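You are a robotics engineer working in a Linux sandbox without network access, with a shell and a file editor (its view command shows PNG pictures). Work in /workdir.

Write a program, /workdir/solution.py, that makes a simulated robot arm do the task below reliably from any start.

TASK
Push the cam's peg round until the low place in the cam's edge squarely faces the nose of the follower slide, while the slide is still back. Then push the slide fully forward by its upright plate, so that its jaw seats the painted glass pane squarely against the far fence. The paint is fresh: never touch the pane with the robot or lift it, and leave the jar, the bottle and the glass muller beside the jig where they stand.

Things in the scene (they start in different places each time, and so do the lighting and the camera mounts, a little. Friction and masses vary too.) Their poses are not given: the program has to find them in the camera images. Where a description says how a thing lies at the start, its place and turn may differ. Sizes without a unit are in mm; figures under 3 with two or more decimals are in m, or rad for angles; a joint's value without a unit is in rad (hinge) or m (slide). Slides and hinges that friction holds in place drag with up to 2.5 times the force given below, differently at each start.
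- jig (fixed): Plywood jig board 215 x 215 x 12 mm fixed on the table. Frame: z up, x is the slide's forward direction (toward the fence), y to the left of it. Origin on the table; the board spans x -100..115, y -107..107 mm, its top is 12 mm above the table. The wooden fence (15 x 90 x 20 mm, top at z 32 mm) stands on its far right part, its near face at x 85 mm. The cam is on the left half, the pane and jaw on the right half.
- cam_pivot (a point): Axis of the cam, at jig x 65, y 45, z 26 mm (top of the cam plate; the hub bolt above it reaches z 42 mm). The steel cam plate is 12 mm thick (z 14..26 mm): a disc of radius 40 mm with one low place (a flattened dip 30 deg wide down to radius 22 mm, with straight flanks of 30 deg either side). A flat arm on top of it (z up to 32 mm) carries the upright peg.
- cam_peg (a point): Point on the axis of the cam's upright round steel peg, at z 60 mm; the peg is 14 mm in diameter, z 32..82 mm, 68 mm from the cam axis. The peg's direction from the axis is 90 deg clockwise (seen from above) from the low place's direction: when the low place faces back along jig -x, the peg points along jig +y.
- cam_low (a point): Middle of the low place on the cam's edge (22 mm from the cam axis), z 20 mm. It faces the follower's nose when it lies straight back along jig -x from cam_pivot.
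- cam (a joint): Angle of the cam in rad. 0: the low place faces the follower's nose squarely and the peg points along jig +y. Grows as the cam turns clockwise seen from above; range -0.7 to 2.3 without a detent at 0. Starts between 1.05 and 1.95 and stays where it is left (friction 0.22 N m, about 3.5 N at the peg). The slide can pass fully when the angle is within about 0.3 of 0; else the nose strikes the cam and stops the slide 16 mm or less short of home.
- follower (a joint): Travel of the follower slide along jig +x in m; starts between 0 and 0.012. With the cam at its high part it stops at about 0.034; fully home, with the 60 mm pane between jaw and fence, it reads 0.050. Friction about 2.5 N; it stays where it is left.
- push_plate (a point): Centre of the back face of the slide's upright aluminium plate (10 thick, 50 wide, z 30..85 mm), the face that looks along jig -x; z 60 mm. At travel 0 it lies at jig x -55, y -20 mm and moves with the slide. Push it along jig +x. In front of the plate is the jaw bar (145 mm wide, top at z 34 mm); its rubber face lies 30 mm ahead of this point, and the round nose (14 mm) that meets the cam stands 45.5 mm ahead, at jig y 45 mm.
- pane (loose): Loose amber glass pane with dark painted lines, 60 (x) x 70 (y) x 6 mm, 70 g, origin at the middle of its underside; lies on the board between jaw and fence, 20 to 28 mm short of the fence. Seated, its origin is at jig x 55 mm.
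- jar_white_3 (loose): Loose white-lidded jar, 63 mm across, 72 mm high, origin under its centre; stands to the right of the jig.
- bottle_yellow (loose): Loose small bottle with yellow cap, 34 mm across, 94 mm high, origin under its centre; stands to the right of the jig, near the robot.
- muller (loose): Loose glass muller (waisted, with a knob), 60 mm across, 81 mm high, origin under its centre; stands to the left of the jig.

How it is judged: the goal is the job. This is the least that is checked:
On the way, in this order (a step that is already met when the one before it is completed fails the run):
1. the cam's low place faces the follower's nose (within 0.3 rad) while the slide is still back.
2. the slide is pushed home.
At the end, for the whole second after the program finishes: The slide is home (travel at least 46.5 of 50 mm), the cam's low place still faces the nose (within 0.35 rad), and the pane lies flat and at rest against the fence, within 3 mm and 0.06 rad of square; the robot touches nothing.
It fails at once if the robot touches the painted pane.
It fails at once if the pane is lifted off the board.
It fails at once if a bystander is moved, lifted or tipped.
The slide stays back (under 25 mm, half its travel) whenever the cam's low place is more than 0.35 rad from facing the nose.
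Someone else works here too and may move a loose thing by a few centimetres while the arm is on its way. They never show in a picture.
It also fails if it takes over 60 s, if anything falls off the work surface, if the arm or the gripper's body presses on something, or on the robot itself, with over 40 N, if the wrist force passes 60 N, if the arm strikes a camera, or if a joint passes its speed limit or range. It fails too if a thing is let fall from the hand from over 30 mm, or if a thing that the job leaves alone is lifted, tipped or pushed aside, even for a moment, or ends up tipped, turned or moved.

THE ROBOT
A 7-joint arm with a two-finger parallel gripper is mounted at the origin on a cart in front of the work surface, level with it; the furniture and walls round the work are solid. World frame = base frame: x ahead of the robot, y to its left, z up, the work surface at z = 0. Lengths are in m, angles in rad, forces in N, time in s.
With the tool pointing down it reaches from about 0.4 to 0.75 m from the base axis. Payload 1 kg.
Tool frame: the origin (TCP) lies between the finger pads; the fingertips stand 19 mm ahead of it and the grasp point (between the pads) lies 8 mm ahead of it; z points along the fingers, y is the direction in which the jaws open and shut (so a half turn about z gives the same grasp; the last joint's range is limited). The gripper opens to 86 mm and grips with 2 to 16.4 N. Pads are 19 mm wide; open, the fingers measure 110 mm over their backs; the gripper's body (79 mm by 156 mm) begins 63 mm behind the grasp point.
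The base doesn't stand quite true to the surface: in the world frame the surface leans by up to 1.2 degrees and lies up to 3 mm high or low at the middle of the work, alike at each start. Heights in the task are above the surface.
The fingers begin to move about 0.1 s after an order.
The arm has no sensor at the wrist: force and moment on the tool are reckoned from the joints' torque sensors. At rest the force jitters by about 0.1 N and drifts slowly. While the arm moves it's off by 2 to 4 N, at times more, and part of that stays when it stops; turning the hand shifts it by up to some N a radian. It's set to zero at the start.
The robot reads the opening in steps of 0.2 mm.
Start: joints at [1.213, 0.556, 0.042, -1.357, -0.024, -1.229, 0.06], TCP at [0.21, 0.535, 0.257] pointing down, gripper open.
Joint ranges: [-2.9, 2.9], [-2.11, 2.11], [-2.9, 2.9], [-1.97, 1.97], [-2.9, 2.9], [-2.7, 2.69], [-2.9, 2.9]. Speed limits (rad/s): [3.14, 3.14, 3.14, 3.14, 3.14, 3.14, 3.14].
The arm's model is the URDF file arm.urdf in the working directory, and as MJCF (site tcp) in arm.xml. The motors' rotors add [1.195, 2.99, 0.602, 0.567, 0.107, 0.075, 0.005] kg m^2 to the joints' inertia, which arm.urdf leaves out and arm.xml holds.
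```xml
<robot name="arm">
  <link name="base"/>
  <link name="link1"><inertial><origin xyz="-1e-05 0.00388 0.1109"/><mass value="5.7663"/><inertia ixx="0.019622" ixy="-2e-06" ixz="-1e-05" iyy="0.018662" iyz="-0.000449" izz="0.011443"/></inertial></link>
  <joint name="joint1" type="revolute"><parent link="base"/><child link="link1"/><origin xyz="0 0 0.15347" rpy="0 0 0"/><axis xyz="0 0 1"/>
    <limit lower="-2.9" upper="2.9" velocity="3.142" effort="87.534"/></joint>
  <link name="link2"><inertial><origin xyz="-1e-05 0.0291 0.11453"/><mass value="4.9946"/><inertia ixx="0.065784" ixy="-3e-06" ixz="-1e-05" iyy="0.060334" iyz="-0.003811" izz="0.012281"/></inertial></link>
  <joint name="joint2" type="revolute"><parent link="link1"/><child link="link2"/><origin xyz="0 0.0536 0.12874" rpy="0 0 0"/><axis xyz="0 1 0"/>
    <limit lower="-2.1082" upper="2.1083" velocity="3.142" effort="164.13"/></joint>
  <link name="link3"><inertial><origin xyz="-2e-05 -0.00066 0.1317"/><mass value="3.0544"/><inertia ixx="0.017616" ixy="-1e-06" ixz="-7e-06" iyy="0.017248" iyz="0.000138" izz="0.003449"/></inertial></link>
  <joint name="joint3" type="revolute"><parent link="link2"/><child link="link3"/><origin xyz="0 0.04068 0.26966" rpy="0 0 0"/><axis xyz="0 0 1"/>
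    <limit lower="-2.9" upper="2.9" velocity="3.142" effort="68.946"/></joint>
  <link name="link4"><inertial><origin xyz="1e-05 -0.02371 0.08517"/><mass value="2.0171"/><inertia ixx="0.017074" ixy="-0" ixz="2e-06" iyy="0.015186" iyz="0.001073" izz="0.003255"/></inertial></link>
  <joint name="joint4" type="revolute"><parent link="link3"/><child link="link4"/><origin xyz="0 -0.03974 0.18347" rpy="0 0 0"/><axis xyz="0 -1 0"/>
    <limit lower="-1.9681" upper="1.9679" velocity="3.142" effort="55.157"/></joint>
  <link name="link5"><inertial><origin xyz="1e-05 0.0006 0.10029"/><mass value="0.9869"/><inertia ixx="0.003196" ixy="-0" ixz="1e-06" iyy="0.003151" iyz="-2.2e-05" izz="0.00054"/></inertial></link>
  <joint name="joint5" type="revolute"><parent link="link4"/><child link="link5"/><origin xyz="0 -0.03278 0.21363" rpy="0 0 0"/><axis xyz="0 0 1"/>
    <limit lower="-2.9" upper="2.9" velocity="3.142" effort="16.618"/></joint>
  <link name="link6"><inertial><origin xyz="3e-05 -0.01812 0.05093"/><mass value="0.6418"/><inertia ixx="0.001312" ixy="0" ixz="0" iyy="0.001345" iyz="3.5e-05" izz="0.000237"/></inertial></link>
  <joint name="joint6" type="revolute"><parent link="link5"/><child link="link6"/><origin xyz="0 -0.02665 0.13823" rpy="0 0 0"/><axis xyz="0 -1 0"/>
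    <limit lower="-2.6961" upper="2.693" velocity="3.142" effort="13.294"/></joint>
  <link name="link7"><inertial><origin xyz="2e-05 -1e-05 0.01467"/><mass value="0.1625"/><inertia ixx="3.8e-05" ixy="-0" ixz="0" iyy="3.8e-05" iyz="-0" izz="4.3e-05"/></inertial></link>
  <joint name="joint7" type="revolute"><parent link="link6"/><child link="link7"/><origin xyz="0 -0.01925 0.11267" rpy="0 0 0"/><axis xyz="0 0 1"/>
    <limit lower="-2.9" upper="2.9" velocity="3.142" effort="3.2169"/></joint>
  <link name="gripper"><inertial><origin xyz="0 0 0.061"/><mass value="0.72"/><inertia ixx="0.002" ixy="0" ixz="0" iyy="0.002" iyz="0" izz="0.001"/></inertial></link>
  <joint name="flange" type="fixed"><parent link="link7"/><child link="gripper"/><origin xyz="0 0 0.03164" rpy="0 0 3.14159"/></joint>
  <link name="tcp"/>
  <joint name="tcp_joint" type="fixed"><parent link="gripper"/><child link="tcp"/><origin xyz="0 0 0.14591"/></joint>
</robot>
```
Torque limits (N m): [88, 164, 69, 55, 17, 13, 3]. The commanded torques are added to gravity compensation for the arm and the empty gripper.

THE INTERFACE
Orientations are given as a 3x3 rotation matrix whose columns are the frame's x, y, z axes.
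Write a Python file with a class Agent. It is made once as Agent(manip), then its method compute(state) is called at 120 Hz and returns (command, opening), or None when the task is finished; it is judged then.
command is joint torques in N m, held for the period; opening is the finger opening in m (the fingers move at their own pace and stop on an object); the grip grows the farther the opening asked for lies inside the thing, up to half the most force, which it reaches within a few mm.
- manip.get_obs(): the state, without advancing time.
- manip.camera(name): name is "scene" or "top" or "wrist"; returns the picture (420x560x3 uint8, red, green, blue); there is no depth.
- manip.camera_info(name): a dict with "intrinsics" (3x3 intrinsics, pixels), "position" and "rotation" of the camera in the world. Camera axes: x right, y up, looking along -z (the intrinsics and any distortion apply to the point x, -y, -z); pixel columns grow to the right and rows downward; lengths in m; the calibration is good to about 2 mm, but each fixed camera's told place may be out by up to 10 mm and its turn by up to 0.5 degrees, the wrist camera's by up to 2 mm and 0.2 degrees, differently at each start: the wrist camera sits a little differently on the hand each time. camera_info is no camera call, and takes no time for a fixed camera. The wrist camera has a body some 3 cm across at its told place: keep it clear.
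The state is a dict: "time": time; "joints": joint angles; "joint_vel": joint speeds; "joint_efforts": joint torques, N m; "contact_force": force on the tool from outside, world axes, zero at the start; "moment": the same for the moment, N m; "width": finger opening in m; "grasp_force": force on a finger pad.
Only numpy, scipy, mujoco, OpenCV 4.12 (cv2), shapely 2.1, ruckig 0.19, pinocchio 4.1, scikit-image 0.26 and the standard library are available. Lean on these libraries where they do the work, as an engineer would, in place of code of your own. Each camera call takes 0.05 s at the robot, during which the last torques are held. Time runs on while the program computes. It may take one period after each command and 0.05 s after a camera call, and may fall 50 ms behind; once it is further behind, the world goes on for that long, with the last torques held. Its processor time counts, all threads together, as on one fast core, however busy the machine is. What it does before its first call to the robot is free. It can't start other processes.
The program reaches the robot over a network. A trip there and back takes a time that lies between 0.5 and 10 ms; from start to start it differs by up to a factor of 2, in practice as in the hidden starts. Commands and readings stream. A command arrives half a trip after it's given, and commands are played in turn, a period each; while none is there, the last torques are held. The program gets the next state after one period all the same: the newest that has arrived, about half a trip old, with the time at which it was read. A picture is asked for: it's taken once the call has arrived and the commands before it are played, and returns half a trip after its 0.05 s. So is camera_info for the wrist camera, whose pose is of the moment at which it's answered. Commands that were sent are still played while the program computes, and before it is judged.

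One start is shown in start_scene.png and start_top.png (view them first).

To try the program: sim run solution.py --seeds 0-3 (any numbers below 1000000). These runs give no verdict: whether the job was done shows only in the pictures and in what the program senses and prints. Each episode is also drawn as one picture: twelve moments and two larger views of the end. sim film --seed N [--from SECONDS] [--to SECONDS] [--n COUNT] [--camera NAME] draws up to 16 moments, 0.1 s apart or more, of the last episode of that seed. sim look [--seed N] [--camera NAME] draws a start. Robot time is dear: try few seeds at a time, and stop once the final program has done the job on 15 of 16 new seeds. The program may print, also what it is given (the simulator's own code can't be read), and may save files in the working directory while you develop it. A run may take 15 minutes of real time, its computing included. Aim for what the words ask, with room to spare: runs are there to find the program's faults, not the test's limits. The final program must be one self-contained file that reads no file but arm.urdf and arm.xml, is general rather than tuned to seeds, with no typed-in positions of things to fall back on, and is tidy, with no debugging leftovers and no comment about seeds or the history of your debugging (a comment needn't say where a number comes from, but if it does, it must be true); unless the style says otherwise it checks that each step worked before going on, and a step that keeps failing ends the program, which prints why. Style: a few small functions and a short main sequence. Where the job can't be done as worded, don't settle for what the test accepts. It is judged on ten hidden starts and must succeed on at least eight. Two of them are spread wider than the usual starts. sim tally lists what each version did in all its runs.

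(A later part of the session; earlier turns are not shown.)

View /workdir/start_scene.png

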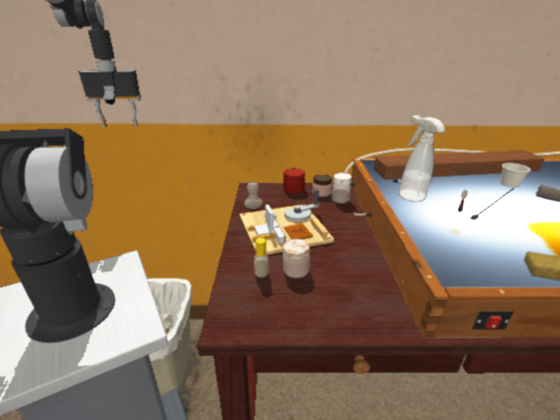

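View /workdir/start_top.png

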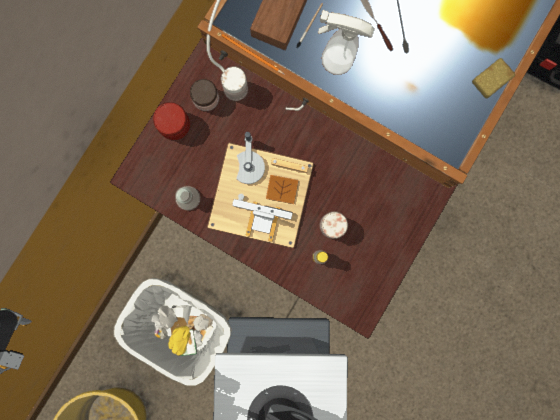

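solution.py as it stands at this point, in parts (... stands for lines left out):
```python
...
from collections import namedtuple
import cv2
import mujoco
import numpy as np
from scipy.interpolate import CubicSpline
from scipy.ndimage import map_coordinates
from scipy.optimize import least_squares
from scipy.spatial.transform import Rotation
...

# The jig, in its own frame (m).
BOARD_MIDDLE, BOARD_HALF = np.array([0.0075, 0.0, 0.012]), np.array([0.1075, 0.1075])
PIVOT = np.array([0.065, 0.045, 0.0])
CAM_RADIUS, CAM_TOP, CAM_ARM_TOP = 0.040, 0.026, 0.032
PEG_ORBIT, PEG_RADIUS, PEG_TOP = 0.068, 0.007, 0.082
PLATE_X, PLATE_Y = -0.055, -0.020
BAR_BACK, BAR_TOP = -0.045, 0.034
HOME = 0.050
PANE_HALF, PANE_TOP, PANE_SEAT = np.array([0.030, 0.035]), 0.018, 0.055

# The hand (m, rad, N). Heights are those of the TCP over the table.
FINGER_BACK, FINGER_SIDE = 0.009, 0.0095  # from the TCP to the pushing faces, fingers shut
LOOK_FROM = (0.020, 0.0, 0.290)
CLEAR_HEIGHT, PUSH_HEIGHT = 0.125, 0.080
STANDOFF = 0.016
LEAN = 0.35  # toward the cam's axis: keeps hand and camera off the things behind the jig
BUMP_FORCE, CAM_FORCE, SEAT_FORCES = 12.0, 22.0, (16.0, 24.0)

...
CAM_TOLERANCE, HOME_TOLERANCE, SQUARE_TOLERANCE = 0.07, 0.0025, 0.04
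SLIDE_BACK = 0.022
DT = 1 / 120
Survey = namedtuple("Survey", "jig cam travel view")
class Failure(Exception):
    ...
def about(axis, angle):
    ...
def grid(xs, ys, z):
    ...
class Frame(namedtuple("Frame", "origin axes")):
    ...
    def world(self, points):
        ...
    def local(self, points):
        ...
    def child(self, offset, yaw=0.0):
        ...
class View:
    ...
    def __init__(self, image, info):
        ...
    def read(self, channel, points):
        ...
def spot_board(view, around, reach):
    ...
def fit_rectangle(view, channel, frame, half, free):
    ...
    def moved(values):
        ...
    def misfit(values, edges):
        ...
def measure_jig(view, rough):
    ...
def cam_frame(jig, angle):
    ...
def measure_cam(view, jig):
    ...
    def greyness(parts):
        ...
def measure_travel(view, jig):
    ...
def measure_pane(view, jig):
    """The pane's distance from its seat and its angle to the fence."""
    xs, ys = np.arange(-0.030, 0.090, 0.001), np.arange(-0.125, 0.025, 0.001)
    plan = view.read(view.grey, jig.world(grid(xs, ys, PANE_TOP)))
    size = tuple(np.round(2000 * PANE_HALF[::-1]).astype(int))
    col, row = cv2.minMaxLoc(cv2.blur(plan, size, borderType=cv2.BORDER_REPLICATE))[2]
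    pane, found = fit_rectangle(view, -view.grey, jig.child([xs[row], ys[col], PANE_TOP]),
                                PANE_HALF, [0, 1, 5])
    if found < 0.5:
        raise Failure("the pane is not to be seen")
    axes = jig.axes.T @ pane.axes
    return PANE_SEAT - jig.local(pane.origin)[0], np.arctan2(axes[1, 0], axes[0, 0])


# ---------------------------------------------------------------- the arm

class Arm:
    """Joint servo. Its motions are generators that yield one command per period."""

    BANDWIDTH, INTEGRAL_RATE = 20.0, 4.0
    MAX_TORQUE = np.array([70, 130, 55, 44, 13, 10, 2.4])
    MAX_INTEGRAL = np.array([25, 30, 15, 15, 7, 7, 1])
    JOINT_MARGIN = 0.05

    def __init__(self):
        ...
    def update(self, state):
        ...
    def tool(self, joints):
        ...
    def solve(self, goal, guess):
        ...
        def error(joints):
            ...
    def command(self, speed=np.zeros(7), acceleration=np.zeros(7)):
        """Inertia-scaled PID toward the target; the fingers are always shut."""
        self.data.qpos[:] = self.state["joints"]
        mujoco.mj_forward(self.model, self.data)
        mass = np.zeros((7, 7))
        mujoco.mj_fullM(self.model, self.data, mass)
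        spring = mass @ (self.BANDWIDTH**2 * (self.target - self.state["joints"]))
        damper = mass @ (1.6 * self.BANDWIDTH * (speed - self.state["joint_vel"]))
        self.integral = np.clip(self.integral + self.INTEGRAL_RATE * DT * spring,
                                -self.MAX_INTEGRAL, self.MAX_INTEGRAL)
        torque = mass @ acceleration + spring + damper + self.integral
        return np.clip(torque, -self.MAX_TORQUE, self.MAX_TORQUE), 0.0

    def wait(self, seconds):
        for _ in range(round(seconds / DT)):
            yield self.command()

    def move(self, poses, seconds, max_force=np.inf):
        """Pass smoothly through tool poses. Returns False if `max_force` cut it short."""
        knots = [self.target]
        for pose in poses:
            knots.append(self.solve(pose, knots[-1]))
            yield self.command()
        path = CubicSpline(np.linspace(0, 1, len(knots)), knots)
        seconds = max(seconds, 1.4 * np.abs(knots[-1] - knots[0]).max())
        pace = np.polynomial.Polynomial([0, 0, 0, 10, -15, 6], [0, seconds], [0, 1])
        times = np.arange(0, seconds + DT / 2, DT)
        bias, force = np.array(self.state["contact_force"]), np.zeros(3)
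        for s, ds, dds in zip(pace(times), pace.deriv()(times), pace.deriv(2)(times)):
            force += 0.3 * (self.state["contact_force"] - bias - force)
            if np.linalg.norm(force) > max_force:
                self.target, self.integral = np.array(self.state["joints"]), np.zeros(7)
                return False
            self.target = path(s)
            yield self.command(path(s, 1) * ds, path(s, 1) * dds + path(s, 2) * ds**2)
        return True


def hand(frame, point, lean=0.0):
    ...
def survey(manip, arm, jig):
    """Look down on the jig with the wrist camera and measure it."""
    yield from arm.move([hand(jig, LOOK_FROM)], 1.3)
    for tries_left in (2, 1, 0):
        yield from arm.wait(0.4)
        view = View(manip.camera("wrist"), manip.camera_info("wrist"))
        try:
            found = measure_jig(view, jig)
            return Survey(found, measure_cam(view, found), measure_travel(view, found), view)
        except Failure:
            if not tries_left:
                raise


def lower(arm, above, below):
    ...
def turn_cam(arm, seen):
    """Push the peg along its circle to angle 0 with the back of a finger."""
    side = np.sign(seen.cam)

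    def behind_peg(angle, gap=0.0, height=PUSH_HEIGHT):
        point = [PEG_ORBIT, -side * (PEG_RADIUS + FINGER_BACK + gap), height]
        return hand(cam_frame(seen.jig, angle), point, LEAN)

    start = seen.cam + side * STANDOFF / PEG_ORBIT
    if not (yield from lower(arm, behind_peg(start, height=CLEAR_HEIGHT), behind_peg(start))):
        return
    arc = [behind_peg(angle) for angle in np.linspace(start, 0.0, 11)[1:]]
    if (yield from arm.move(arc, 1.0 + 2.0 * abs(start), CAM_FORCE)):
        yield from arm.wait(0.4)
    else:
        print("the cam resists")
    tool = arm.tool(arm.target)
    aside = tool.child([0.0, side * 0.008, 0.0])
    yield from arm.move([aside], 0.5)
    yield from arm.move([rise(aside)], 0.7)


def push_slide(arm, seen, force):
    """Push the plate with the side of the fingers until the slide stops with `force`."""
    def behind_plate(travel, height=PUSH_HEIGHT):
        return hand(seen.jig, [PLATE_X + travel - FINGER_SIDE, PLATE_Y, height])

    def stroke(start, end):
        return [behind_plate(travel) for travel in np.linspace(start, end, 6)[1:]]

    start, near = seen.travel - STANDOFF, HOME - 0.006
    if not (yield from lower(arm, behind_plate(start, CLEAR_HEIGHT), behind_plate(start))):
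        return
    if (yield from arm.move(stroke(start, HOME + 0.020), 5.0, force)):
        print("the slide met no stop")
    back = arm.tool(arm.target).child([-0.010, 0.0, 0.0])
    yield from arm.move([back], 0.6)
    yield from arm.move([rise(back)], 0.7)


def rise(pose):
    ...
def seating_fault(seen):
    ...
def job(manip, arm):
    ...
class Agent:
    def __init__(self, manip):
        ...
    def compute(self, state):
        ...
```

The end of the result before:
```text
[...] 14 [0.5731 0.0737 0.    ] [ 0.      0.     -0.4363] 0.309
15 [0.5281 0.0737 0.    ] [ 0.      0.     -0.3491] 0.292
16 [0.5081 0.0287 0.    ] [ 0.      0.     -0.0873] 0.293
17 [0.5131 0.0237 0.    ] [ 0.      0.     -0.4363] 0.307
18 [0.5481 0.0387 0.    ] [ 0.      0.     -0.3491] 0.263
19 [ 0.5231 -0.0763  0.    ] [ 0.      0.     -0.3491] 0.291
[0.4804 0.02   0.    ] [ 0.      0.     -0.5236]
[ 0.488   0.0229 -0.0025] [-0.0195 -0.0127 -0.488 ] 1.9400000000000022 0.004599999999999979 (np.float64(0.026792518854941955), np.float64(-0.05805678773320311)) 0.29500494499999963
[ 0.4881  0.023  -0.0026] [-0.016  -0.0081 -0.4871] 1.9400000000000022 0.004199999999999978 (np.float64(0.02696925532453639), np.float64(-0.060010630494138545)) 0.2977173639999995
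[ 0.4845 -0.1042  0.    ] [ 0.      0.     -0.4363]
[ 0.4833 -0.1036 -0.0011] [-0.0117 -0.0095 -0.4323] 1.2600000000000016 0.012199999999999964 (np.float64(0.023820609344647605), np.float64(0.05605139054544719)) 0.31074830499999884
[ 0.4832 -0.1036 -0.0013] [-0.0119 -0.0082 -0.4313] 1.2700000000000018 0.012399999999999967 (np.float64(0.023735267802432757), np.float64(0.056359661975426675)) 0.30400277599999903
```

```bash
cd /workdir; python3 - <<'E'
s=open('solution.py').read()
s=s.replace('''    def move(self, poses''','''    def rest(self):
        """Settle, then leave the arm to its friction: held torques would make it creep."""
        yield from self.wait(0.3)
        self.integral = np.zeros(7)
        for _ in range(6):
            yield np.zeros(7), 0.0

    def move(self, poses''')
s=s.replace('''        yield from arm.wait(0.4)
        view =''','''        yield from arm.rest()
        view =''')
s=s.replace("start, near = seen.travel - STANDOFF, HOME - 0.006","start = seen.travel - STANDOFF")
open('solution.py','w').write(s)
E
cat > dev/tail.py <<'E'

import pickle
_A,_survey,_V=Agent,survey,View
LOG={'log':[],'pics':[],'seen':[]}
class View(_V):
    def __init__(s,im,info):
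        LOG['pics'].append((im,info)); super().__init__(im,info)
def survey(manip,arm,jig):
    r=yield from _survey(manip,arm,jig)
    try: p=np.round(measure_pane(r.view,r.jig),4)
    except Failure as e: p=e
    print(f"t={arm.state['time']:.1f}",r.jig.origin.round(4),Rotation.from_matrix(r.jig.axes).as_euler('xyz').round(3),'cam',round(r.cam,2),'travel',round(r.travel,4),'pane',p)
    LOG['seen'].append((tuple(r.jig),r.cam,r.travel))
    return r
class Agent(_A):
    def compute(s,st):
        c=super().compute(st)
        a=s.arm
        LOG['log'].append(np.r_[st['time'],a.target,st['joints'],st['contact_force'],a.tool(a.target).origin,a.tool(st['joints']).origin,st['width']])
        if c is None:
            n=int(1e4*LOG['log'][0][8:15].sum()%1e3) if not LOG['seen'] else int(LOG['seen'][0][0][0][0]*1e4)
            print('saved',n,'max|q4|',np.abs(np.array(LOG['log'])[:,11]).max().round(3)); pickle.dump(LOG,open(f'dev/r_{n}.pkl','wb'))
        return c
E
cat > dev/l.py <<'E'
import sys,pickle,numpy as np
np.set_printoptions(precision=1,suppress=True,linewidth=200)
d=pickle.load(open(f'dev/r_{sys.argv[1]}.pkl','rb'));L=np.array(d['log']);o,R=d['seen'][0][0]
a,b,k=map(float,sys.argv[2:5])
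for r in L[(L[:,0]>a)&(L[:,0]<b)][::int(k)]:
    print(f'{r[0]:.2f}','pos',1000*(r[21:24]-o)@R,'err',1000*(r[18:21]-r[21:24])@R,'F',r[15:18]@R,'e7 %.3f'%(r[7]-r[14]))
E
cat solution.py dev/tail.py > dev/run.py; sim run dev/run.py --seeds 11
```

```text
seed 11: ran (25.63 s, 0.21 s of it while the program computed)
  peaks (forces smoothed over 0.04 s; joint_speed as a share of its limit): {'wrist_N': 12.44, 'joint_speed': 0.52}
  printed:
    t=2.1 [ 0.4881  0.023  -0.0024] [-0.014 -0.011 -0.487] cam 1.94 travel 0.0044 pane [ 0.0268 -0.0586]
    t=15.0 [ 0.4881  0.0228 -0.0023] [-0.016 -0.008 -0.488] cam -0.05 travel 0.0044 pane [ 0.0269 -0.058 ]
    t=24.3 [ 0.4881  0.0229 -0.0022] [-0.02  -0.012 -0.487] cam -0.05 travel 0.052 pane [0.0004 0.0004]
    done: cam at -0.05 rad, slide at 52.0 mm, pane seated
    saved 4880 max|q4| 1.921
seed 11 drawn, picture: /workdir/pics/film_7_11.png
1 run
```

View /workdir/pics/film_7_11.png

```bash
cd /workdir; python3 dev/l.py 4880 2 24 20; python3 dev/l.py 4880 20.6 22.4 3
```

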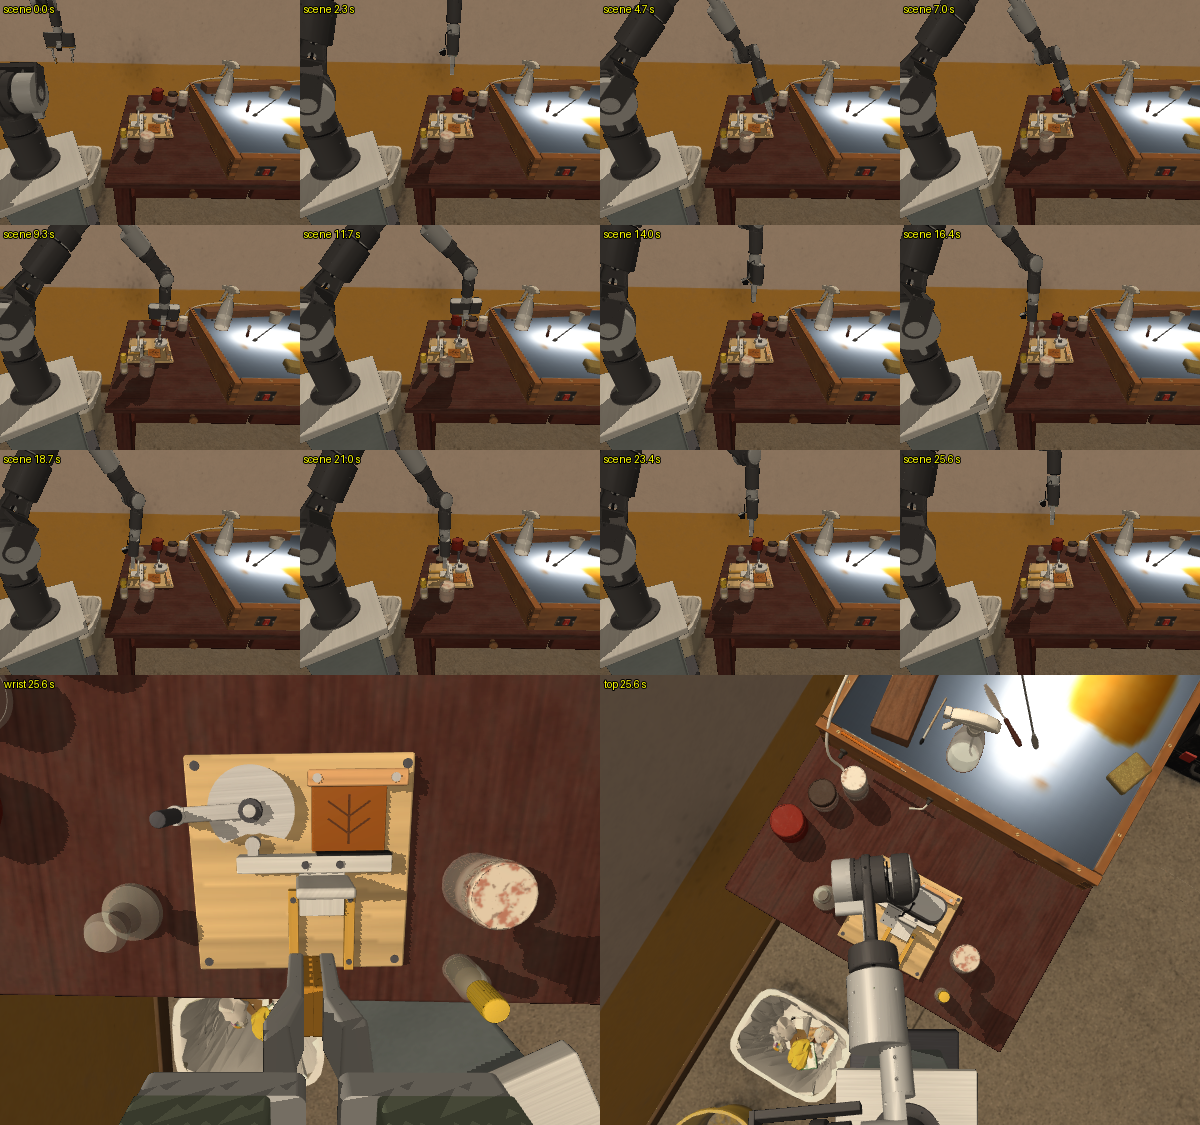

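```text
2.01 pos [ 17.7 -11.4 292. ] err [0.1 0.2 0.1] F [-1.9  1.   0.2] e7 -0.019
2.30 pos [ 17.8 -11.5 292. ] err [ 0.3  0.2 -0.2] F [-1.   0.9  1. ] e7 -0.017
2.47 pos [ 19.5 -11.5 288.9] err [ 3.2 -1.4 -3.4] F [-1.7 -0.2  2.7] e7 0.020
2.63 pos [ 33.4 -15.6 269.4] err [ 2.5 -1.3 -1.9] F [-2.6  0.4  0.8] e7 0.099
2.80 pos [ 54.6 -21.1 239.8] err [ 1.4 -0.5 -0.6] F [-0.3  0.6  2.1] e7 0.100
2.97 pos [ 77. -23. 206.] err [ 0.8 -0.3 -0.2] F [-1.7  0.6  2.2] e7 0.063
3.13 pos [ 95.2 -19.7 173. ] err [ 0.3 -0.4 -0.1] F [-2.5  0.5  0.7] e7 0.022
3.30 pos [106.1 -13.4 146.3] err [ 0.  -0.5  0. ] F [-1.8  0.4  0.3] e7 -0.013
3.47 pos [110.9  -8.1 130.1] err [-0.2 -0.6  0.1] F [-0.5  1.8  0.7] e7 -0.036
3.63 pos [112.2  -6.3 125.1] err [-0.3 -0.6  0.1] F [-1.3  0.6  0.3] e7 -0.045
3.80 pos [112.2  -6.3 124.8] err [-0.3 -0.5  0.2] F [-0.9  1.4  0.9] e7 -0.044
3.97 pos [112.2  -6.3 124.8] err [-0.3 -0.5  0.1] F [-1.3  1.4  1.3] e7 -0.044
4.13 pos [111.5  -6.4 121.7] err [ 0.6 -0.4  0.1] F [-1.4  1.8  1.4] e7 -0.038
4.30 pos [111.4  -6.  112. ] err [ 1.1 -0.9  0.1] F [-0.7  1.   0.4] e7 -0.018
4.47 pos [111.3  -5.4  98.4] err [ 1.3 -1.5  0.1] F [-1.4  2.3  2.2] e7 0.010
4.63 pos [110.9  -5.2  86.5] err [ 1.4 -1.7 -0. ] F [-1.8  2.9  2.3] e7 0.034
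4.80 pos [111.7  -6.6  80.7] err [ 0.2 -0.2 -0.1] F [-1.8  2.7  0.9] e7 0.043
4.97 pos [112.   -6.8  80.1] err [-0.2 -0.  -0.1] F [-1.5  1.2  0.2] e7 0.017
5.13 pos [112.1  -6.9  80. ] err [-0.2  0.1 -0. ] F [-2.3  0.8  0.8] e7 0.001
5.30 pos [112.1  -7.2  80. ] err [-0.1  0.5  0. ] F [-1.5  1.4  0.7] e7 -0.005
5.47 pos [112.7  -6.4  79.9] err [-0.3  0.1  0.1] F [-1.7  0.6 -0.2] e7 -0.012
5.63 pos [113.2  -5.7  79.3] err [0.2 0.2 0.7] F [-1.8  1.4  1.1] e7 -0.027
5.80 pos [114.8  -4.5  79.1] err [-0.2  0.3  0.9] F [-1.3  0.6  0.6] e7 -0.050
5.97 pos [116.6  -2.6  78.6] err [-0.2  0.4  1.4] F [-1.4  1.   1.2] e7 -0.083
6.13 pos [118.9   0.   77.8] err [-0.1  0.4  2.2] F [-3.   1.3  0.2] e7 -0.094
6.30 pos [121.6   3.5  78.7] err [-0.2  0.4  1.3] F [-2.1  0.  -0. ] e7 -0.055
6.47 pos [124.5   7.5  79.6] err [-0.2  0.7  0.4] F [-1.9  0.4 -1.8] e7 -0.022
6.63 pos [125.4   7.2  79.7] err [1.8 6.1 0.3] F [-8.5 -2.1  1.9] e7 -0.007
6.80 pos [129.6  13.6  79.9] err [0.4 5.8 0.1] F [-6.7 -4.1 -1.5] e7 -0.006
6.97 pos [133.   21.8  79.9] err [-0.6  4.6  0.1] F [-3.8 -5.  -0.6] e7 -0.012
7.13 pos [135.2  31.3  79.8] err [-1.2  2.9  0.2] F [ 1.6 -5.6 -0.9] e7 -0.027
7.30 pos [135.8  42.   80.2] err [-1.   0.5 -0.2] F [ 1.4 -5.  -2.7] e7 -0.026
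7.47 pos [135.3  50.2  80.9] err [-0.7  0.9 -0.9] F [ 2.6 -5.7 -3.1] e7 -0.019
7.63 pos [133.9  59.1  81.9] err [-0.6  0.8 -1.9] F [-0.4 -6.  -2.6] e7 -0.011
7.80 pos [134.3  68.9  84.4] err [-3.4 -0.6 -4.4] F [-1.  -6.5 -2.5] e7 0.003
7.97 pos [133.8  77.7  84.5] err [-6.4 -1.3 -4.5] F [-0.5 -6.4  1.5] e7 0.012
8.13 pos [130.2  85.4  83.8] err [-7.1 -1.6 -3.8] F [ 2.  -7.1  2.3] e7 0.013
8.30 pos [124.4  93.3  83. ] err [-6.3 -3.  -3. ] F [ 2.5 -4.8  4.1] e7 0.011
8.47 pos [118.4  99.3  82.4] err [-5.5 -3.4 -2.4] F [ 4.8 -1.6  4.3] e7 0.009
8.63 pos [111.4 104.1  81.6] err [-4.  -3.7 -1.6] F [ 4.4 -1.4  2.7] e7 0.007
8.80 pos [103.8 107.3  80.6] err [-1.6 -3.2 -0.6] F [6.  1.4 2.8] e7 0.006
8.97 pos [ 96.9 109.3  80. ] err [ 0.4 -2.3 -0. ] F [5.1 1.  2.1] e7 0.006
9.13 pos [ 91.6 110.9  79.9] err [ 1.3 -1.8  0.1] F [6.8 0.8 3.2] e7 0.008
9.30 pos [ 87.8 112.   79.9] err [ 1.4 -1.5  0.1] F [6.2 1.4 2.1] e7 0.009
9.47 pos [ 84.9 112.8  79.9] err [ 1.3 -1.3  0.1] F [4.6 1.4 1.8] e7 0.009
9.63 pos [ 82.8 113.3  79.9] err [ 1.2 -1.1  0.1] F [5.6 1.5 2.3] e7 0.009
9.80 pos [ 81.4 113.6  79.9] err [ 1.  -1.   0.1] F [4.8 1.7 3.2] e7 0.008
9.97 pos [ 80.6 113.8  79.9] err [ 0.9 -0.9  0.1] F [ 3.4 -0.2  2.7] e7 0.007
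10.13 pos [ 80.3 113.8  79.9] err [ 0.8 -0.8  0.1] F [3.9 1.  3.2] e7 0.005
10.30 pos [ 80.3 113.8  79.9] err [ 0.7 -0.8  0.1] F [4.4 0.8 3.5] e7 0.004
10.47 pos [ 80.3 113.8  79.9] err [ 0.7 -0.8  0.1] F [4.3 0.9 3.3] e7 0.004
10.63 pos [ 80.3 113.8  79.9] err [ 0.7 -0.8  0.1] F [4.  1.7 2.5] e7 0.004
10.80 pos [ 80.3 113.7  79.9] err [ 0.7 -0.7  0.1] F [5.4 1.8 1. ] e7 0.004
10.97 pos [ 80.4 112.8  79.5] err [2.9 0.2 0.5] F [ 3.9 -0.1  2.1] e7 0.005
11.13 pos [ 81.3 111.2  78.6] err [6.6 1.8 1.4] F [-0.1 -1.  -0.6] e7 0.006
11.30 pos [ 84.1 112.3  79.7] err [4.9 0.7 0.3] F [ 1.1 -1.3  0.2] e7 0.007
11.47 pos [ 86.7 113.9  81.5] err [ 2.5 -0.9  3.2] F [ 0.9 -1.6 -0.6] e7 0.012
11.63 pos [ 90.8 115.4  99.1] err [-1.3 -2.3  2.3] F [ 0.7 -0.7 -0. ] e7 0.033
11.80 pos [ 90.6 112.7 118.1] err [-1.  -0.1  1. ] F [ 0.5 -1.1  0.3] e7 0.054
11.97 pos [ 89.9 111.2 124.5] err [-0.4  1.1  0.5] F [ 0.9 -1.2  0.4] e7 0.061
12.13 pos [ 89.9 111.  125.2] err [-0.5  1.3 -0.1] F [ 1.3 -0.4  0.3] e7 0.063
12.30 pos [ 89.5 110.1 127. ] err [-0.8  1.5 -0.2] F [ 0.8 -0.2 -0.6] e7 0.054
12.47 pos [ 87.4 108.9 131.8] err [-0.9  0.8 -0.4] F [ 0.8 -0.7 -1.3] e7 0.034
12.63 pos [ 84.1 106.  140.4] err [-1.4  0.1 -1. ] F [-1.  -0.2 -1.6] e7 0.023
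12.80 pos [ 79.2 101.2 152.9] err [-1.9 -0.9 -1.8] F [-0.5 -0.5 -1.4] e7 0.021
12.97 pos [ 72.8  93.4 168.2] err [-2.2 -1.  -2.3] F [ 1.5 -0.3 -0.2] e7 0.020
13.13 pos [ 64.   82.2 184.1] err [-1.1 -0.1 -0.9] F [-0.9 -0.2  0.3] e7 0.019
13.30 pos [ 55.3  69.5 202.2] err [-0.5  0.2 -0.3] F [ 0.4  0.2 -0. ] e7 0.014
13.47 pos [ 47.2  55.6 221.1] err [-0.4  0.5 -0.1] F [-0.3 -0.3 -0.5] e7 0.007
13.63 pos [ 39.7  41.5 239.3] err [-0.3  0.6 -0.1] F [-0.8 -0.6 -0.3] e7 -0.001
13.80 pos [ 33.2  28.3 255.8] err [-0.2  0.7 -0.1] F [-0.9  0.9  1.1] e7 -0.009
13.97 pos [ 27.6  17.7 269.4] err [ 0.1 -0.1 -0.1] F [-0.2  0.6  0. ] e7 -0.016
14.13 pos [ 23.8   8.8 279.7] err [ 0.1  0.1 -0.1] F [-0.1 -0.1 -0.8] e7 -0.022
14.30 pos [ 21.3   3.2 286.2] err [ 0.1  0.1 -0.1] F [-1.4  0.7 -0.3] e7 -0.025
14.47 pos [ 20.2   0.5 289.3] err [ 0.1  0.1 -0. ] F [-1.5  0.5  1.2] e7 -0.024
14.63 pos [ 19.9  -0.1 290. ] err [ 0.1  0.1 -0. ] F [-0.1  0.8  0.9] e7 -0.021
14.80 pos [ 19.9  -0.1 290. ] err [ 0.1  0.1 -0. ] F [-0.1  0.9  1.4] e7 -0.021
14.97 pos [ 19.9  -0.1 290. ] err [ 0.1  0.1 -0. ] F [-0.1  1.   1.5] e7 -0.021
15.27 pos [ 19.9  -0.1 290. ] err [-0.1  0.1 -0.5] F [-0.2  1.   1.5] e7 -0.021
15.43 pos [ 16.3  -1.5 284.7] err [-0.   2.4 -4.5] F [-0.5 -1.   2. ] e7 -0.022
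15.60 pos [  4.7   1.3 256.7] err [ 0.6  0.9 -2.2] F [0.6 1.1 2.7] e7 -0.026
15.77 pos [-13.7   0.9 217.7] err [ 0.3  0.4 -1. ] F [0.3 0.6 1.9] e7 -0.032
15.93 pos [-36.9  -3.9 177.9] err [ 0.1  0.1 -0.4] F [-0.7  1.4  0.4] e7 -0.038
16.10 pos [-58.1 -11.6 147.2] err [-0.   0.  -0.1] F [ 0.4  1.  -0.1] e7 -0.018
16.27 pos [-71.4 -17.8 130. ] err [-0.2  0.   0.2] F [-0.3  0.9  0. ] e7 -0.002
16.43 pos [-75.3 -19.8 125.2] err [-0.2 -0.   0.3] F [-1.2  0.8  1. ] e7 0.004
16.60 pos [-75.3 -19.8 125. ] err [-0.2 -0.   0.4] F [-0.9  0.9  0.4] e7 0.005
16.77 pos [-75.3 -19.8 125. ] err [-0.2 -0.   0.2] F [-0.9  0.6  0.7] e7 0.004
16.93 pos [-76.2 -20.1 121.3] err [0.7 0.5 0.2] F [-0.   0.7  2. ] e7 -0.001
17.10 pos [-76.  -19.5 111. ] err [0.5 0.2 0.1] F [-0.4 -0.   1.6] e7 -0.012
17.27 pos [-75.8 -19.4  97.2] err [0.3 0.2 0. ] F [-2.5  0.8  0.6] e7 -0.005
17.43 pos [-75.7 -19.7  85.8] err [0.1 0.1 0. ] F [-1.   0.4 -0.2] e7 0.001
17.60 pos [-75.6 -19.9  80.7] err [-0.  -0.   0.1] F [1.4 2.2 1.1] e7 0.005
17.77 pos [-75.6 -19.9  80.3] err [-0.  -0.   0.1] F [0.9 1.8 1. ] e7 0.006
17.93 pos [-75.6 -19.9  80.2] err [ 0.  -0.   0.1] F [1.  1.8 1.2] e7 0.006
18.10 pos [-75.6 -19.9  80.2] err [ 0.2 -0.   0.1] F [1.1 1.7 1. ] e7 0.006
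18.27 pos [-75.6 -19.9  80.2] err [ 0.7 -0.   0.1] F [1.3 1.7 0.9] e7 0.007
18.43 pos [-74.6 -19.4  80.1] err [ 0.7 -0.6  0.2] F [-1.2  1.2  1.4] e7 0.008
18.60 pos [-72.8 -20.5  80. ] err [0.2 0.5 0.4] F [-1.   0.8  1.6] e7 0.010
18.77 pos [-70.3 -22.3  79.8] err [-0.4  2.4  0.6] F [-2.3  1.8  2.1] e7 0.013
18.93 pos [-69.6 -20.2  78.6] err [1.3 0.2 1.7] F [-1.6  1.1  0.9] e7 0.017
19.10 pos [-66.4 -20.1  78.6] err [1.  0.2 1.7] F [-1.2 -0.   1.1] e7 0.022
19.27 pos [-62.4 -20.1  79.7] err [0.4 0.2 0.7] F [-1.5  1.3  0.8] e7 0.027
19.43 pos [-59.2 -20.1  80. ] err [1.  0.1 0.4] F [-2.2  1.8  1. ] e7 0.033
19.60 pos [-59.1 -20.1  80. ] err [5.2 0.2 0.3] F [-6.2  2.1  3.2] e7 0.040
19.77 pos [-55.3 -20.2  79.9] err [6.  0.3 0.3] F [-6.9  1.7  3.2] e7 0.048
19.93 pos [-47.2 -20.2  79.8] err [2.7 0.2 0.5] F [-6.4  2.1  1.8] e7 0.048
20.10 pos [-40.4 -19.9  79.7] err [ 0.9 -0.1  0.6] F [-7.5  3.4  0.3] e7 0.023
20.27 pos [-35.1 -19.7  79.6] err [ 0.6 -0.3  0.6] F [-7.6  3.6 -1.9] e7 0.007
20.43 pos [-29.9 -19.7  79.5] err [ 0.6 -0.3  0.7] F [-7.1  2.5 -3. ] e7 0.004
20.60 pos [-25.1 -19.7  79.4] err [ 0.7 -0.3  0.8] F [-7.6  3.5 -1.6] e7 0.003
20.77 pos [-20.3 -19.9  79.7] err [ 0.7 -0.1  0.5] F [-7.7  3.8 -3. ] e7 0.002
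20.93 pos [-15.2 -20.5  80.6] err [ 0.2  0.5 -0.4] F [-8.9  2.3 -4.7] e7 0.000
21.10 pos [-10.8 -20.8  81.7] err [-0.1  0.8 -1.5] F [-11.7   2.8  -4.7] e7 -0.002
21.27 pos [-10.7 -20.7  81.7] err [ 3.6  0.7 -1.6] F [-15.2   2.1   2.6] e7 -0.002
21.43 pos [-10.8 -21.   82. ] err [-0.9  0.3 -0.3] F [-4.8  3.  -0.9] e7 0.000
21.60 pos [-14.3 -21.1  81.1] err [-2.   0.4  0.6] F [-1.7 -0.3 -0.4] e7 -0.000
21.77 pos [-20.6 -20.4  81.1] err [ 0.4 -0.3  0.7] F [-0.6  1.7  0.8] e7 -0.000
21.93 pos [-22.  -20.9  81.5] err [1.3 0.2 0.3] F [-0.9  0.7  0.6] e7 -0.000
22.10 pos [-20.3 -20.3  87.4] err [-0.2 -0.3  0.8] F [-0.8  0.2  0. ] e7 0.000
22.27 pos [-19.  -19.8 103.6] err [-1.1 -0.9  2.6] F [-1.6  0.8 -1.1] e7 0.002
22.43 pos [-19.7 -21.1 121.1] err [-0.4 -0.1  1.5] F [0.4 1.1 1. ] e7 0.003
22.60 pos [-20.6 -21.8 126.2] err [0.3 0.5 0.5] F [-1.3  0.1 -0.6] e7 0.004
22.77 pos [-19.7 -21.3 128.6] err [ 0.3  0.5 -0. ] F [-1.2  1.   0.2] e7 0.004
22.93 pos [-13.7 -17.8 140.6] err [-0.1  0.2  0. ] F [-1.3 -1.  -0.2] e7 0.002
23.10 pos [ -3.1 -11.8 166.5] err [-0.3 -0.   0.2] F [-0.4  0.6 -1.2] e7 -0.001
23.27 pos [  8.7  -6.6 203.3] err [-0.9  0.9  0.1] F [-1.1  0.3 -0.8] e7 -0.004
23.43 pos [ 16.7  -3.1 242.4] err [-0.9  1.4 -0.1] F [0.4 0.4 1.5] e7 -0.008
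23.60 pos [ 20.3  -1.9 273. ] err [-0.6  1.9 -0.4] F [-0.8 -0.6  0.5] e7 -0.011
23.77 pos [ 20.6  -0.5 288. ] err [ 0.2  0.9 -0.3] F [-2.3 -0.6 -0.6] e7 -0.012
23.93 pos [ 20.6  -0.3 290.2] err [ 0.3  0.7 -0.2] F [-1.7 -0.  -0.8] e7 -0.013
20.61 pos [-24.9 -19.7  79.4] err [ 0.7 -0.3  0.8] F [-8.   2.9 -1.7] e7 0.003
20.63 pos [-24.2 -19.7  79.4] err [ 0.7 -0.3  0.8] F [-7.8  3.7 -2.7] e7 0.003
20.66 pos [-23.4 -19.7  79.4] err [ 0.7 -0.3  0.8] F [-8.9  3.5 -2.2] e7 0.002
20.68 pos [-22.7 -19.7  79.4] err [ 0.7 -0.3  0.8] F [-9.   3.7 -3.4] e7 0.002
20.71 pos [-22.  -19.7  79.4] err [ 0.7 -0.3  0.8] F [-8.9  4.6 -3.6] e7 0.002
20.73 pos [-21.3 -19.8  79.5] err [ 0.7 -0.2  0.7] F [-7.6  4.2 -3.6] e7 0.002
20.76 pos [-20.6 -19.9  79.6] err [ 0.7 -0.1  0.6] F [-7.9  3.7 -3. ] e7 0.002
20.78 pos [-19.8 -20.   79.8] err [ 0.7 -0.   0.4] F [-7.7  3.7 -3.7] e7 0.002
20.81 pos [-19.  -20.1  79.9] err [0.6 0.1 0.3] F [-8.9  3.1 -3. ] e7 0.001
20.83 pos [-18.2 -20.2  80.1] err [0.5 0.2 0.1] F [-7.7  3.7 -3. ] e7 0.001
20.86 pos [-17.4 -20.3  80.2] err [ 0.4  0.3 -0. ] F [-8.5  2.  -3.2] e7 0.001
20.88 pos [-16.7 -20.3  80.3] err [ 0.3  0.3 -0.1] F [-7.6  1.7 -5.2] e7 0.001
20.91 pos [-16.  -20.4  80.5] err [ 0.2  0.4 -0.3] F [-7.6  2.5 -5.1] e7 0.000
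20.93 pos [-15.2 -20.5  80.6] err [ 0.2  0.5 -0.4] F [-8.9  2.3 -4.7] e7 0.000
20.96 pos [-14.6 -20.5  80.8] err [ 0.1  0.5 -0.6] F [-9.   2.9 -4.9] e7 -0.000
20.98 pos [-13.9 -20.6  80.9] err [ 0.1  0.6 -0.7] F [-7.7  2.3 -4.3] e7 -0.000
21.01 pos [-13.1 -20.6  81.1] err [-0.   0.6 -0.9] F [-8.1  2.7 -4.9] e7 -0.001
21.03 pos [-12.4 -20.7  81.3] err [-0.1  0.7 -1.1] F [-7.9  1.7 -3.7] e7 -0.001
21.06 pos [-11.7 -20.7  81.4] err [-0.2  0.7 -1.3] F [-8.4  2.1 -4.3] e7 -0.001
21.08 pos [-11.  -20.8  81.6] err [-0.3  0.7 -1.4] F [-9.4  1.5 -4.8] e7 -0.002
21.11 pos [-10.8 -20.8  81.7] err [ 0.1  0.8 -1.5] F [-11.3   3.2  -4.7] e7 -0.002
21.13 pos [-10.8 -20.8  81.7] err [ 0.7  0.7 -1.5] F [-11.6   2.8  -4.5] e7 -0.002
21.16 pos [-10.8 -20.8  81.7] err [ 1.3  0.7 -1.6] F [-11.6   2.5  -4.6] e7 -0.002
21.18 pos [-10.8 -20.8  81.7] err [ 1.8  0.7 -1.6] F [-12.2   2.7  -4.1] e7 -0.002
21.21 pos [-10.8 -20.8  81.7] err [ 2.4  0.7 -1.6] F [-13.7   2.6  -1.8] e7 -0.002
21.23 pos [-10.8 -20.8  81.7] err [ 2.9  0.7 -1.6] F [-14.9   2.4   1.4] e7 -0.002
21.26 pos [-10.8 -20.7  81.7] err [ 3.4  0.7 -1.6] F [-14.7   2.4   2.3] e7 -0.002
21.28 pos [-10.8 -20.7  81.7] err [ 0.  0. -0.] F [-15.1   2.1   3.7] e7 0.000
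21.31 pos [-10.8 -20.8  81.8] err [ 0.   0.  -0.1] F [-9.5  3.3 -2.6] e7 0.000
21.33 pos [-10.8 -20.8  81.8] err [ 0.   0.  -0.1] F [-7.6  3.9 -3.8] e7 0.000
21.36 pos [-10.8 -20.8  81.8] err [-0.1  0.1 -0.2] F [-7.1  3.7 -3.3] e7 0.000
21.38 pos [-10.8 -20.9  81.9] err [-0.3  0.1 -0.2] F [-6.6  3.7 -2.5] e7 0.000
21.41 pos [-10.8 -21.   82. ] err [-0.6  0.2 -0.3] F [-5.9  3.1 -1.4] e7 0.000
21.43 pos [-10.8 -21.   82. ] err [-0.9  0.3 -0.3] F [-4.8  3.  -0.9] e7 0.000
21.46 pos [-10.9 -21.   82. ] err [-1.4  0.3 -0.3] F [-3.6  2.4 -0.3] e7 -0.000
21.48 pos [-10.9 -21.1  82. ] err [-2.   0.4 -0.3] F [-3.   1.7 -0.2] e7 -0.000
21.51 pos [-10.9 -21.2  82. ] err [-2.6  0.5 -0.3] F [-1.6  0.7  0.5] e7 -0.001
21.53 pos [-11.2 -21.3  82. ] err [-3.   0.6 -0.3] F [-0.8  0.5  1.6] e7 -0.001
21.56 pos [-12.  -21.3  81.8] err [-3.   0.6 -0.1] F [-2.  -0.2  1.3] e7 -0.001
21.58 pos [-13.3 -21.2  81.4] err [-2.5  0.6  0.3] F [-1.4 -0.4  0.5] e7 -0.001
21.61 pos [-14.8 -21.   80.9] err [-1.7  0.3  0.8] F [-1.1  0.9  0.2] e7 -0.000
21.63 pos [-16.3 -20.6  80.6] err [-0.9 -0.1  1.2] F [-1.5  1.4  0.6] e7 -0.000
21.66 pos [-17.6 -20.3  80.5] err [-0.4 -0.4  1.3] F [-0.4  2.2 -0.3] e7 -0.000
21.68 pos [-18.6 -20.2  80.6] err [-0.  -0.5  1.2] F [-1.1 -0.2  0.6] e7 -0.000
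21.71 pos [-19.3 -20.2  80.8] err [ 0.1 -0.5  1. ] F [-1.1  1.   0.8] e7 -0.000
21.73 pos [-19.9 -20.2  81. ] err [ 0.2 -0.4  0.8] F [-0.   0.8  1.2] e7 -0.000
21.76 pos [-20.4 -20.4  81.1] err [ 0.3 -0.3  0.7] F [-0.7  1.4  1. ] e7 -0.000
21.78 pos [-20.9 -20.5  81.1] err [ 0.5 -0.2  0.6] F [-0.5  1.2  0.8] e7 -0.000
21.81 pos [-21.3 -20.5  81.1] err [ 0.7 -0.2  0.6] F [-0.6  1.1  1.2] e7 -0.000
21.83 pos [-21.7 -20.5  81.2] err [ 1.  -0.2  0.6] F [-1.1  0.8  0.7] e7 -0.000
21.86 pos [-21.8 -20.5  81.2] err [ 1.1 -0.2  0.5] F [-1.3  0.5  0.3] e7 -0.000
21.88 pos [-21.9 -20.5  81.3] err [ 1.1 -0.2  0.4] F [-1.2  0.4  0.7] e7 -0.000
21.91 pos [-21.9 -20.7  81.4] err [ 1.2 -0.   0.3] F [-1.4  0.4  0.6] e7 -0.000
21.93 pos [-22.  -20.9  81.5] err [1.3 0.2 0.3] F [-0.9  0.7  0.6] e7 -0.000
21.96 pos [-22.1 -21.2  81.7] err [1.3 0.5 0.3] F [-1.6  0.3  0.4] e7 -0.000
21.98 pos [-22.  -21.3  82. ] err [1.3 0.6 0.4] F [-0.8  0.4  0.4] e7 -0.000
22.01 pos [-21.9 -21.3  82.6] err [1.2 0.7 0.5] F [-1.3  0.4  0.5] e7 -0.000
22.03 pos [-21.7 -21.2  83.5] err [1.  0.5 0.6] F [-0.9 -0.2  0.6] e7 -0.000
22.06 pos [-21.2 -20.9  84.7] err [0.7 0.3 0.6] F [-0.1  1.  -0.5] e7 0.000
22.08 pos [-20.7 -20.6  86.2] err [ 0.2 -0.1  0.7] F [-0.6  0.8 -0.5] e7 0.000
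22.11 pos [-20.  -20.2  88. ] err [-0.4 -0.5  0.9] F [-0.2  0.4  0.4] e7 0.000
22.13 pos [-19.3 -19.7  90. ] err [-1.  -0.9  1.1] F [-0.2  0.1 -0.7] e7 0.001
22.16 pos [-18.6 -19.3  92.3] err [-1.7 -1.3  1.3] F [-2.  -0.7 -0.8] e7 0.001
22.18 pos [-18.1 -19.1  94.7] err [-2.1 -1.5  1.6] F [-0.8  0.6 -0.2] e7 0.001
22.21 pos [-18.  -19.   97.3] err [-2.1 -1.6  1.9] F [-0.1  1.3 -0. ] e7 0.001
22.23 pos [-18.3 -19.3  99.9] err [-1.8 -1.4  2.2] F [-0.7  0.7 -0.9] e7 0.002
22.26 pos [-18.8 -19.7 102.6] err [-1.2 -1.   2.5] F [-1.5  1.2 -0.2] e7 0.002
22.28 pos [-19.2 -20.1 105.5] err [-0.8 -0.6  2.7] F [-1.9  1.  -0.1] e7 0.002
22.31 pos [-19.4 -20.4 108.4] err [-0.6 -0.4  2.7] F [-0.6 -0.3  1.3] e7 0.002
22.33 pos [-19.5 -20.6 111.3] err [-0.6 -0.3  2.5] F [-0.9  0.5  1.3] e7 0.003
22.36 pos [-19.4 -20.7 114.2] err [-0.6 -0.3  2.3] F [-0.1  0.1 -0. ] e7 0.003
22.38 pos [-19.5 -20.8 116.8] err [-0.6 -0.3  2. ] F [-1.   0.4  0.3] e7 0.003
```

```bash
cd /workdir; python3 - <<'E'
s=open('solution.py').read()
s=s.replace("BAR_BACK, BAR_TOP = -0.045","BAR_BACK, BAR_TOP = -0.043")
s=s.replace("FINGER_SIDE = 0.009, 0.0095","FINGER_SIDE = 0.012, 0.0095")
s=s.replace('''    JOINT_MARGIN = 0.05
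''','''    FRICTION = np.array([2.8, 6.0, 2.4, 2.2, 0.7, 0.5, 0.16])  # somewhat under the joints' drag
    JOINT_MARGIN = 0.05
''')
s=s.replace('''        torque = mass @ acceleration + spring''','''        ahead = mass @ acceleration + self.FRICTION * np.tanh(speed / 0.005)
        torque = ahead + spring''')
open('solution.py','w').write(s)
E
cat >> dev/tail.py <<'E'
_tc=turn_cam
def turn_cam(arm,seen):
    i=len(LOG['log']); yield from _tc(arm,seen)
    L=np.array(LOG['log'][i:]); p=seen.jig.local(L[:,21:24])-PIVOT; k=p[:,2]<0.088
    r=np.hypot(p[k,0],p[k,1])[:-120]-PEG_ORBIT
    print('  radial err mm',(1e3*r.min()).round(1),(1e3*r.max()).round(1),'zmin',p[:,2].min().round(4),'Fmax',np.linalg.norm(L[k,15:18],axis=1).max().round(1))
_ps=push_slide
def push_slide(arm,seen,f):
    i=len(LOG['log']); yield from _ps(arm,seen,f)
    L=np.array(LOG['log'][i:]); p=seen.jig.local(L[:,21:24]); k=p[:,2]<0.088
    m=k&(p[:,0]<-0.022)
    print('  slide xmax',p[k,0].max().round(4),'F running',np.linalg.norm(L[m,15:18],axis=1).max().round(1))
E
cat solution.py dev/tail.py > dev/run.py; sim run dev/run.py --seeds 6; sim run dev/run.py --seeds 9-10;  sim run dev/run.py --seeds 15
```

```text
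seed 6: ran (25.05 s, 0.2 s of it while the program computed)
  peaks (forces smoothed over 0.04 s; joint_speed as a share of its limit): {'wrist_N': 14.93, 'joint_speed': 0.44}
  printed:
    t=2.3 [ 0.5659 -0.0676  0.0007] [-0.012 -0.008 -0.331] cam 1.62 travel 0.0012 pane [ 0.02   -0.0228]
      radial err mm 1.8 5.2 zmin 0.0776 Fmax 9.8
    t=14.2 [ 0.566  -0.0674  0.0007] [-0.014 -0.008 -0.331] cam 0.02 travel 0.0012 pane [ 0.02   -0.0235]
      slide xmax -0.0123 F running 8.0
    t=23.6 [ 0.5659 -0.0675  0.0006] [-0.012 -0.008 -0.33 ] cam 0.02 travel 0.0504 pane [0.0002 0.0012]
    done: cam at 0.02 rad, slide at 50.4 mm, pane seated
    saved 5658 max|q4| 1.844
seed 6 drawn, picture: /workdir/pics/film_8_6.png
1 run
seed 9: ran (24.33 s, 0.26 s of it while the program computed)
  peaks (forces smoothed over 0.04 s; joint_speed as a share of its limit): {'wrist_N': 16.42, 'joint_speed': 0.44}
  printed:
    t=2.1 [ 0.5312 -0.009  -0.0014] [-0.014 -0.007 -0.15 ] cam 1.31 travel 0.0088 pane [0.0224 0.0674]
      radial err mm 1.1 4.6 zmin 0.0793 Fmax 9.9
    t=13.5 [ 0.5312 -0.0091 -0.0013] [-0.017 -0.009 -0.15 ] cam 0.04 travel 0.0094 pane [0.0223 0.0663]
      slide xmax -0.0129 F running 7.4
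    t=22.9 [ 0.5312 -0.009  -0.0014] [-0.013 -0.007 -0.151] cam 0.04 travel 0.0502 pane [0.     0.0004]
    done: cam at 0.04 rad, slide at 50.2 mm, pane seated
    saved 5311 max|q4| 1.918
seed 10: ran (24.32 s, 0.23 s of it while the program computed)
  peaks (forces smoothed over 0.04 s; joint_speed as a share of its limit): {'wrist_N': 14.07, 'joint_speed': 0.44}
  printed:
    t=2.4 [ 0.4833 -0.1035 -0.001 ] [-0.01  -0.009 -0.433] cam 1.26 travel 0.0102 pane [0.0237 0.0546]
      radial err mm 1.8 4.9 zmin 0.0791 Fmax 11.0
    t=13.7 [ 0.4834 -0.1036 -0.0009] [-0.01  -0.011 -0.432] cam 0.01 travel 0.0104 pane [0.0238 0.0516]
      slide xmax -0.0115 F running 8.3
    t=22.9 [ 0.4833 -0.1034 -0.0011] [-0.019 -0.011 -0.432] cam 0.01 travel 0.0504 pane [0.0002 0.0012]
    done: cam at 0.01 rad, slide at 50.4 mm, pane seated
    saved 4833 max|q4| 1.922
seed 9 drawn, picture: /workdir/pics/film_10_9.png
seed 10 drawn, picture: /workdir/pics/film_10_10.png
2 run
seed 15: ran (24.33 s, 0.23 s of it while the program computed)
  peaks (forces smoothed over 0.04 s; joint_speed as a share of its limit): {'wrist_N': 15.63, 'joint_speed': 0.44}
  printed:
    t=2.1 [ 0.4929  0.0199 -0.0011] [-0.01  -0.005 -0.48 ] cam 1.35 travel 0.0108 pane [ 0.0233 -0.0258]
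      radial err mm 2.2 4.7 zmin 0.0785 Fmax 9.2
    t=13.6 [ 0.4932  0.0199 -0.0011] [-0.012 -0.006 -0.48 ] cam 0.02 travel 0.0106 pane [ 0.0233 -0.025 ]
      slide xmax -0.0123 F running 11.4
    t=22.9 [ 0.4932  0.0204 -0.0012] [-0.01  -0.006 -0.48 ] cam 0.03 travel 0.0502 pane [-0.0002  0.0017]
    done: cam at 0.03 rad, slide at 50.2 mm, pane seated
    saved 4929 max|q4| 1.921
seed 15 drawn, picture: /workdir/pics/film_11_15.png
1 run
```

```bash
cd /workdir; sim film --seed 6 --from 3 --to 10.5 --n 12 --camera top; sim film --seed 6 --from 3 --to 10.5 --n 12 --camera scene
```

```text
picture: /workdir/pics/part_0_6.png
picture: /workdir/pics/part_1_6.png
```

View /workdir/pics/part_0_6.png

View /workdir/pics/part_1_6.png

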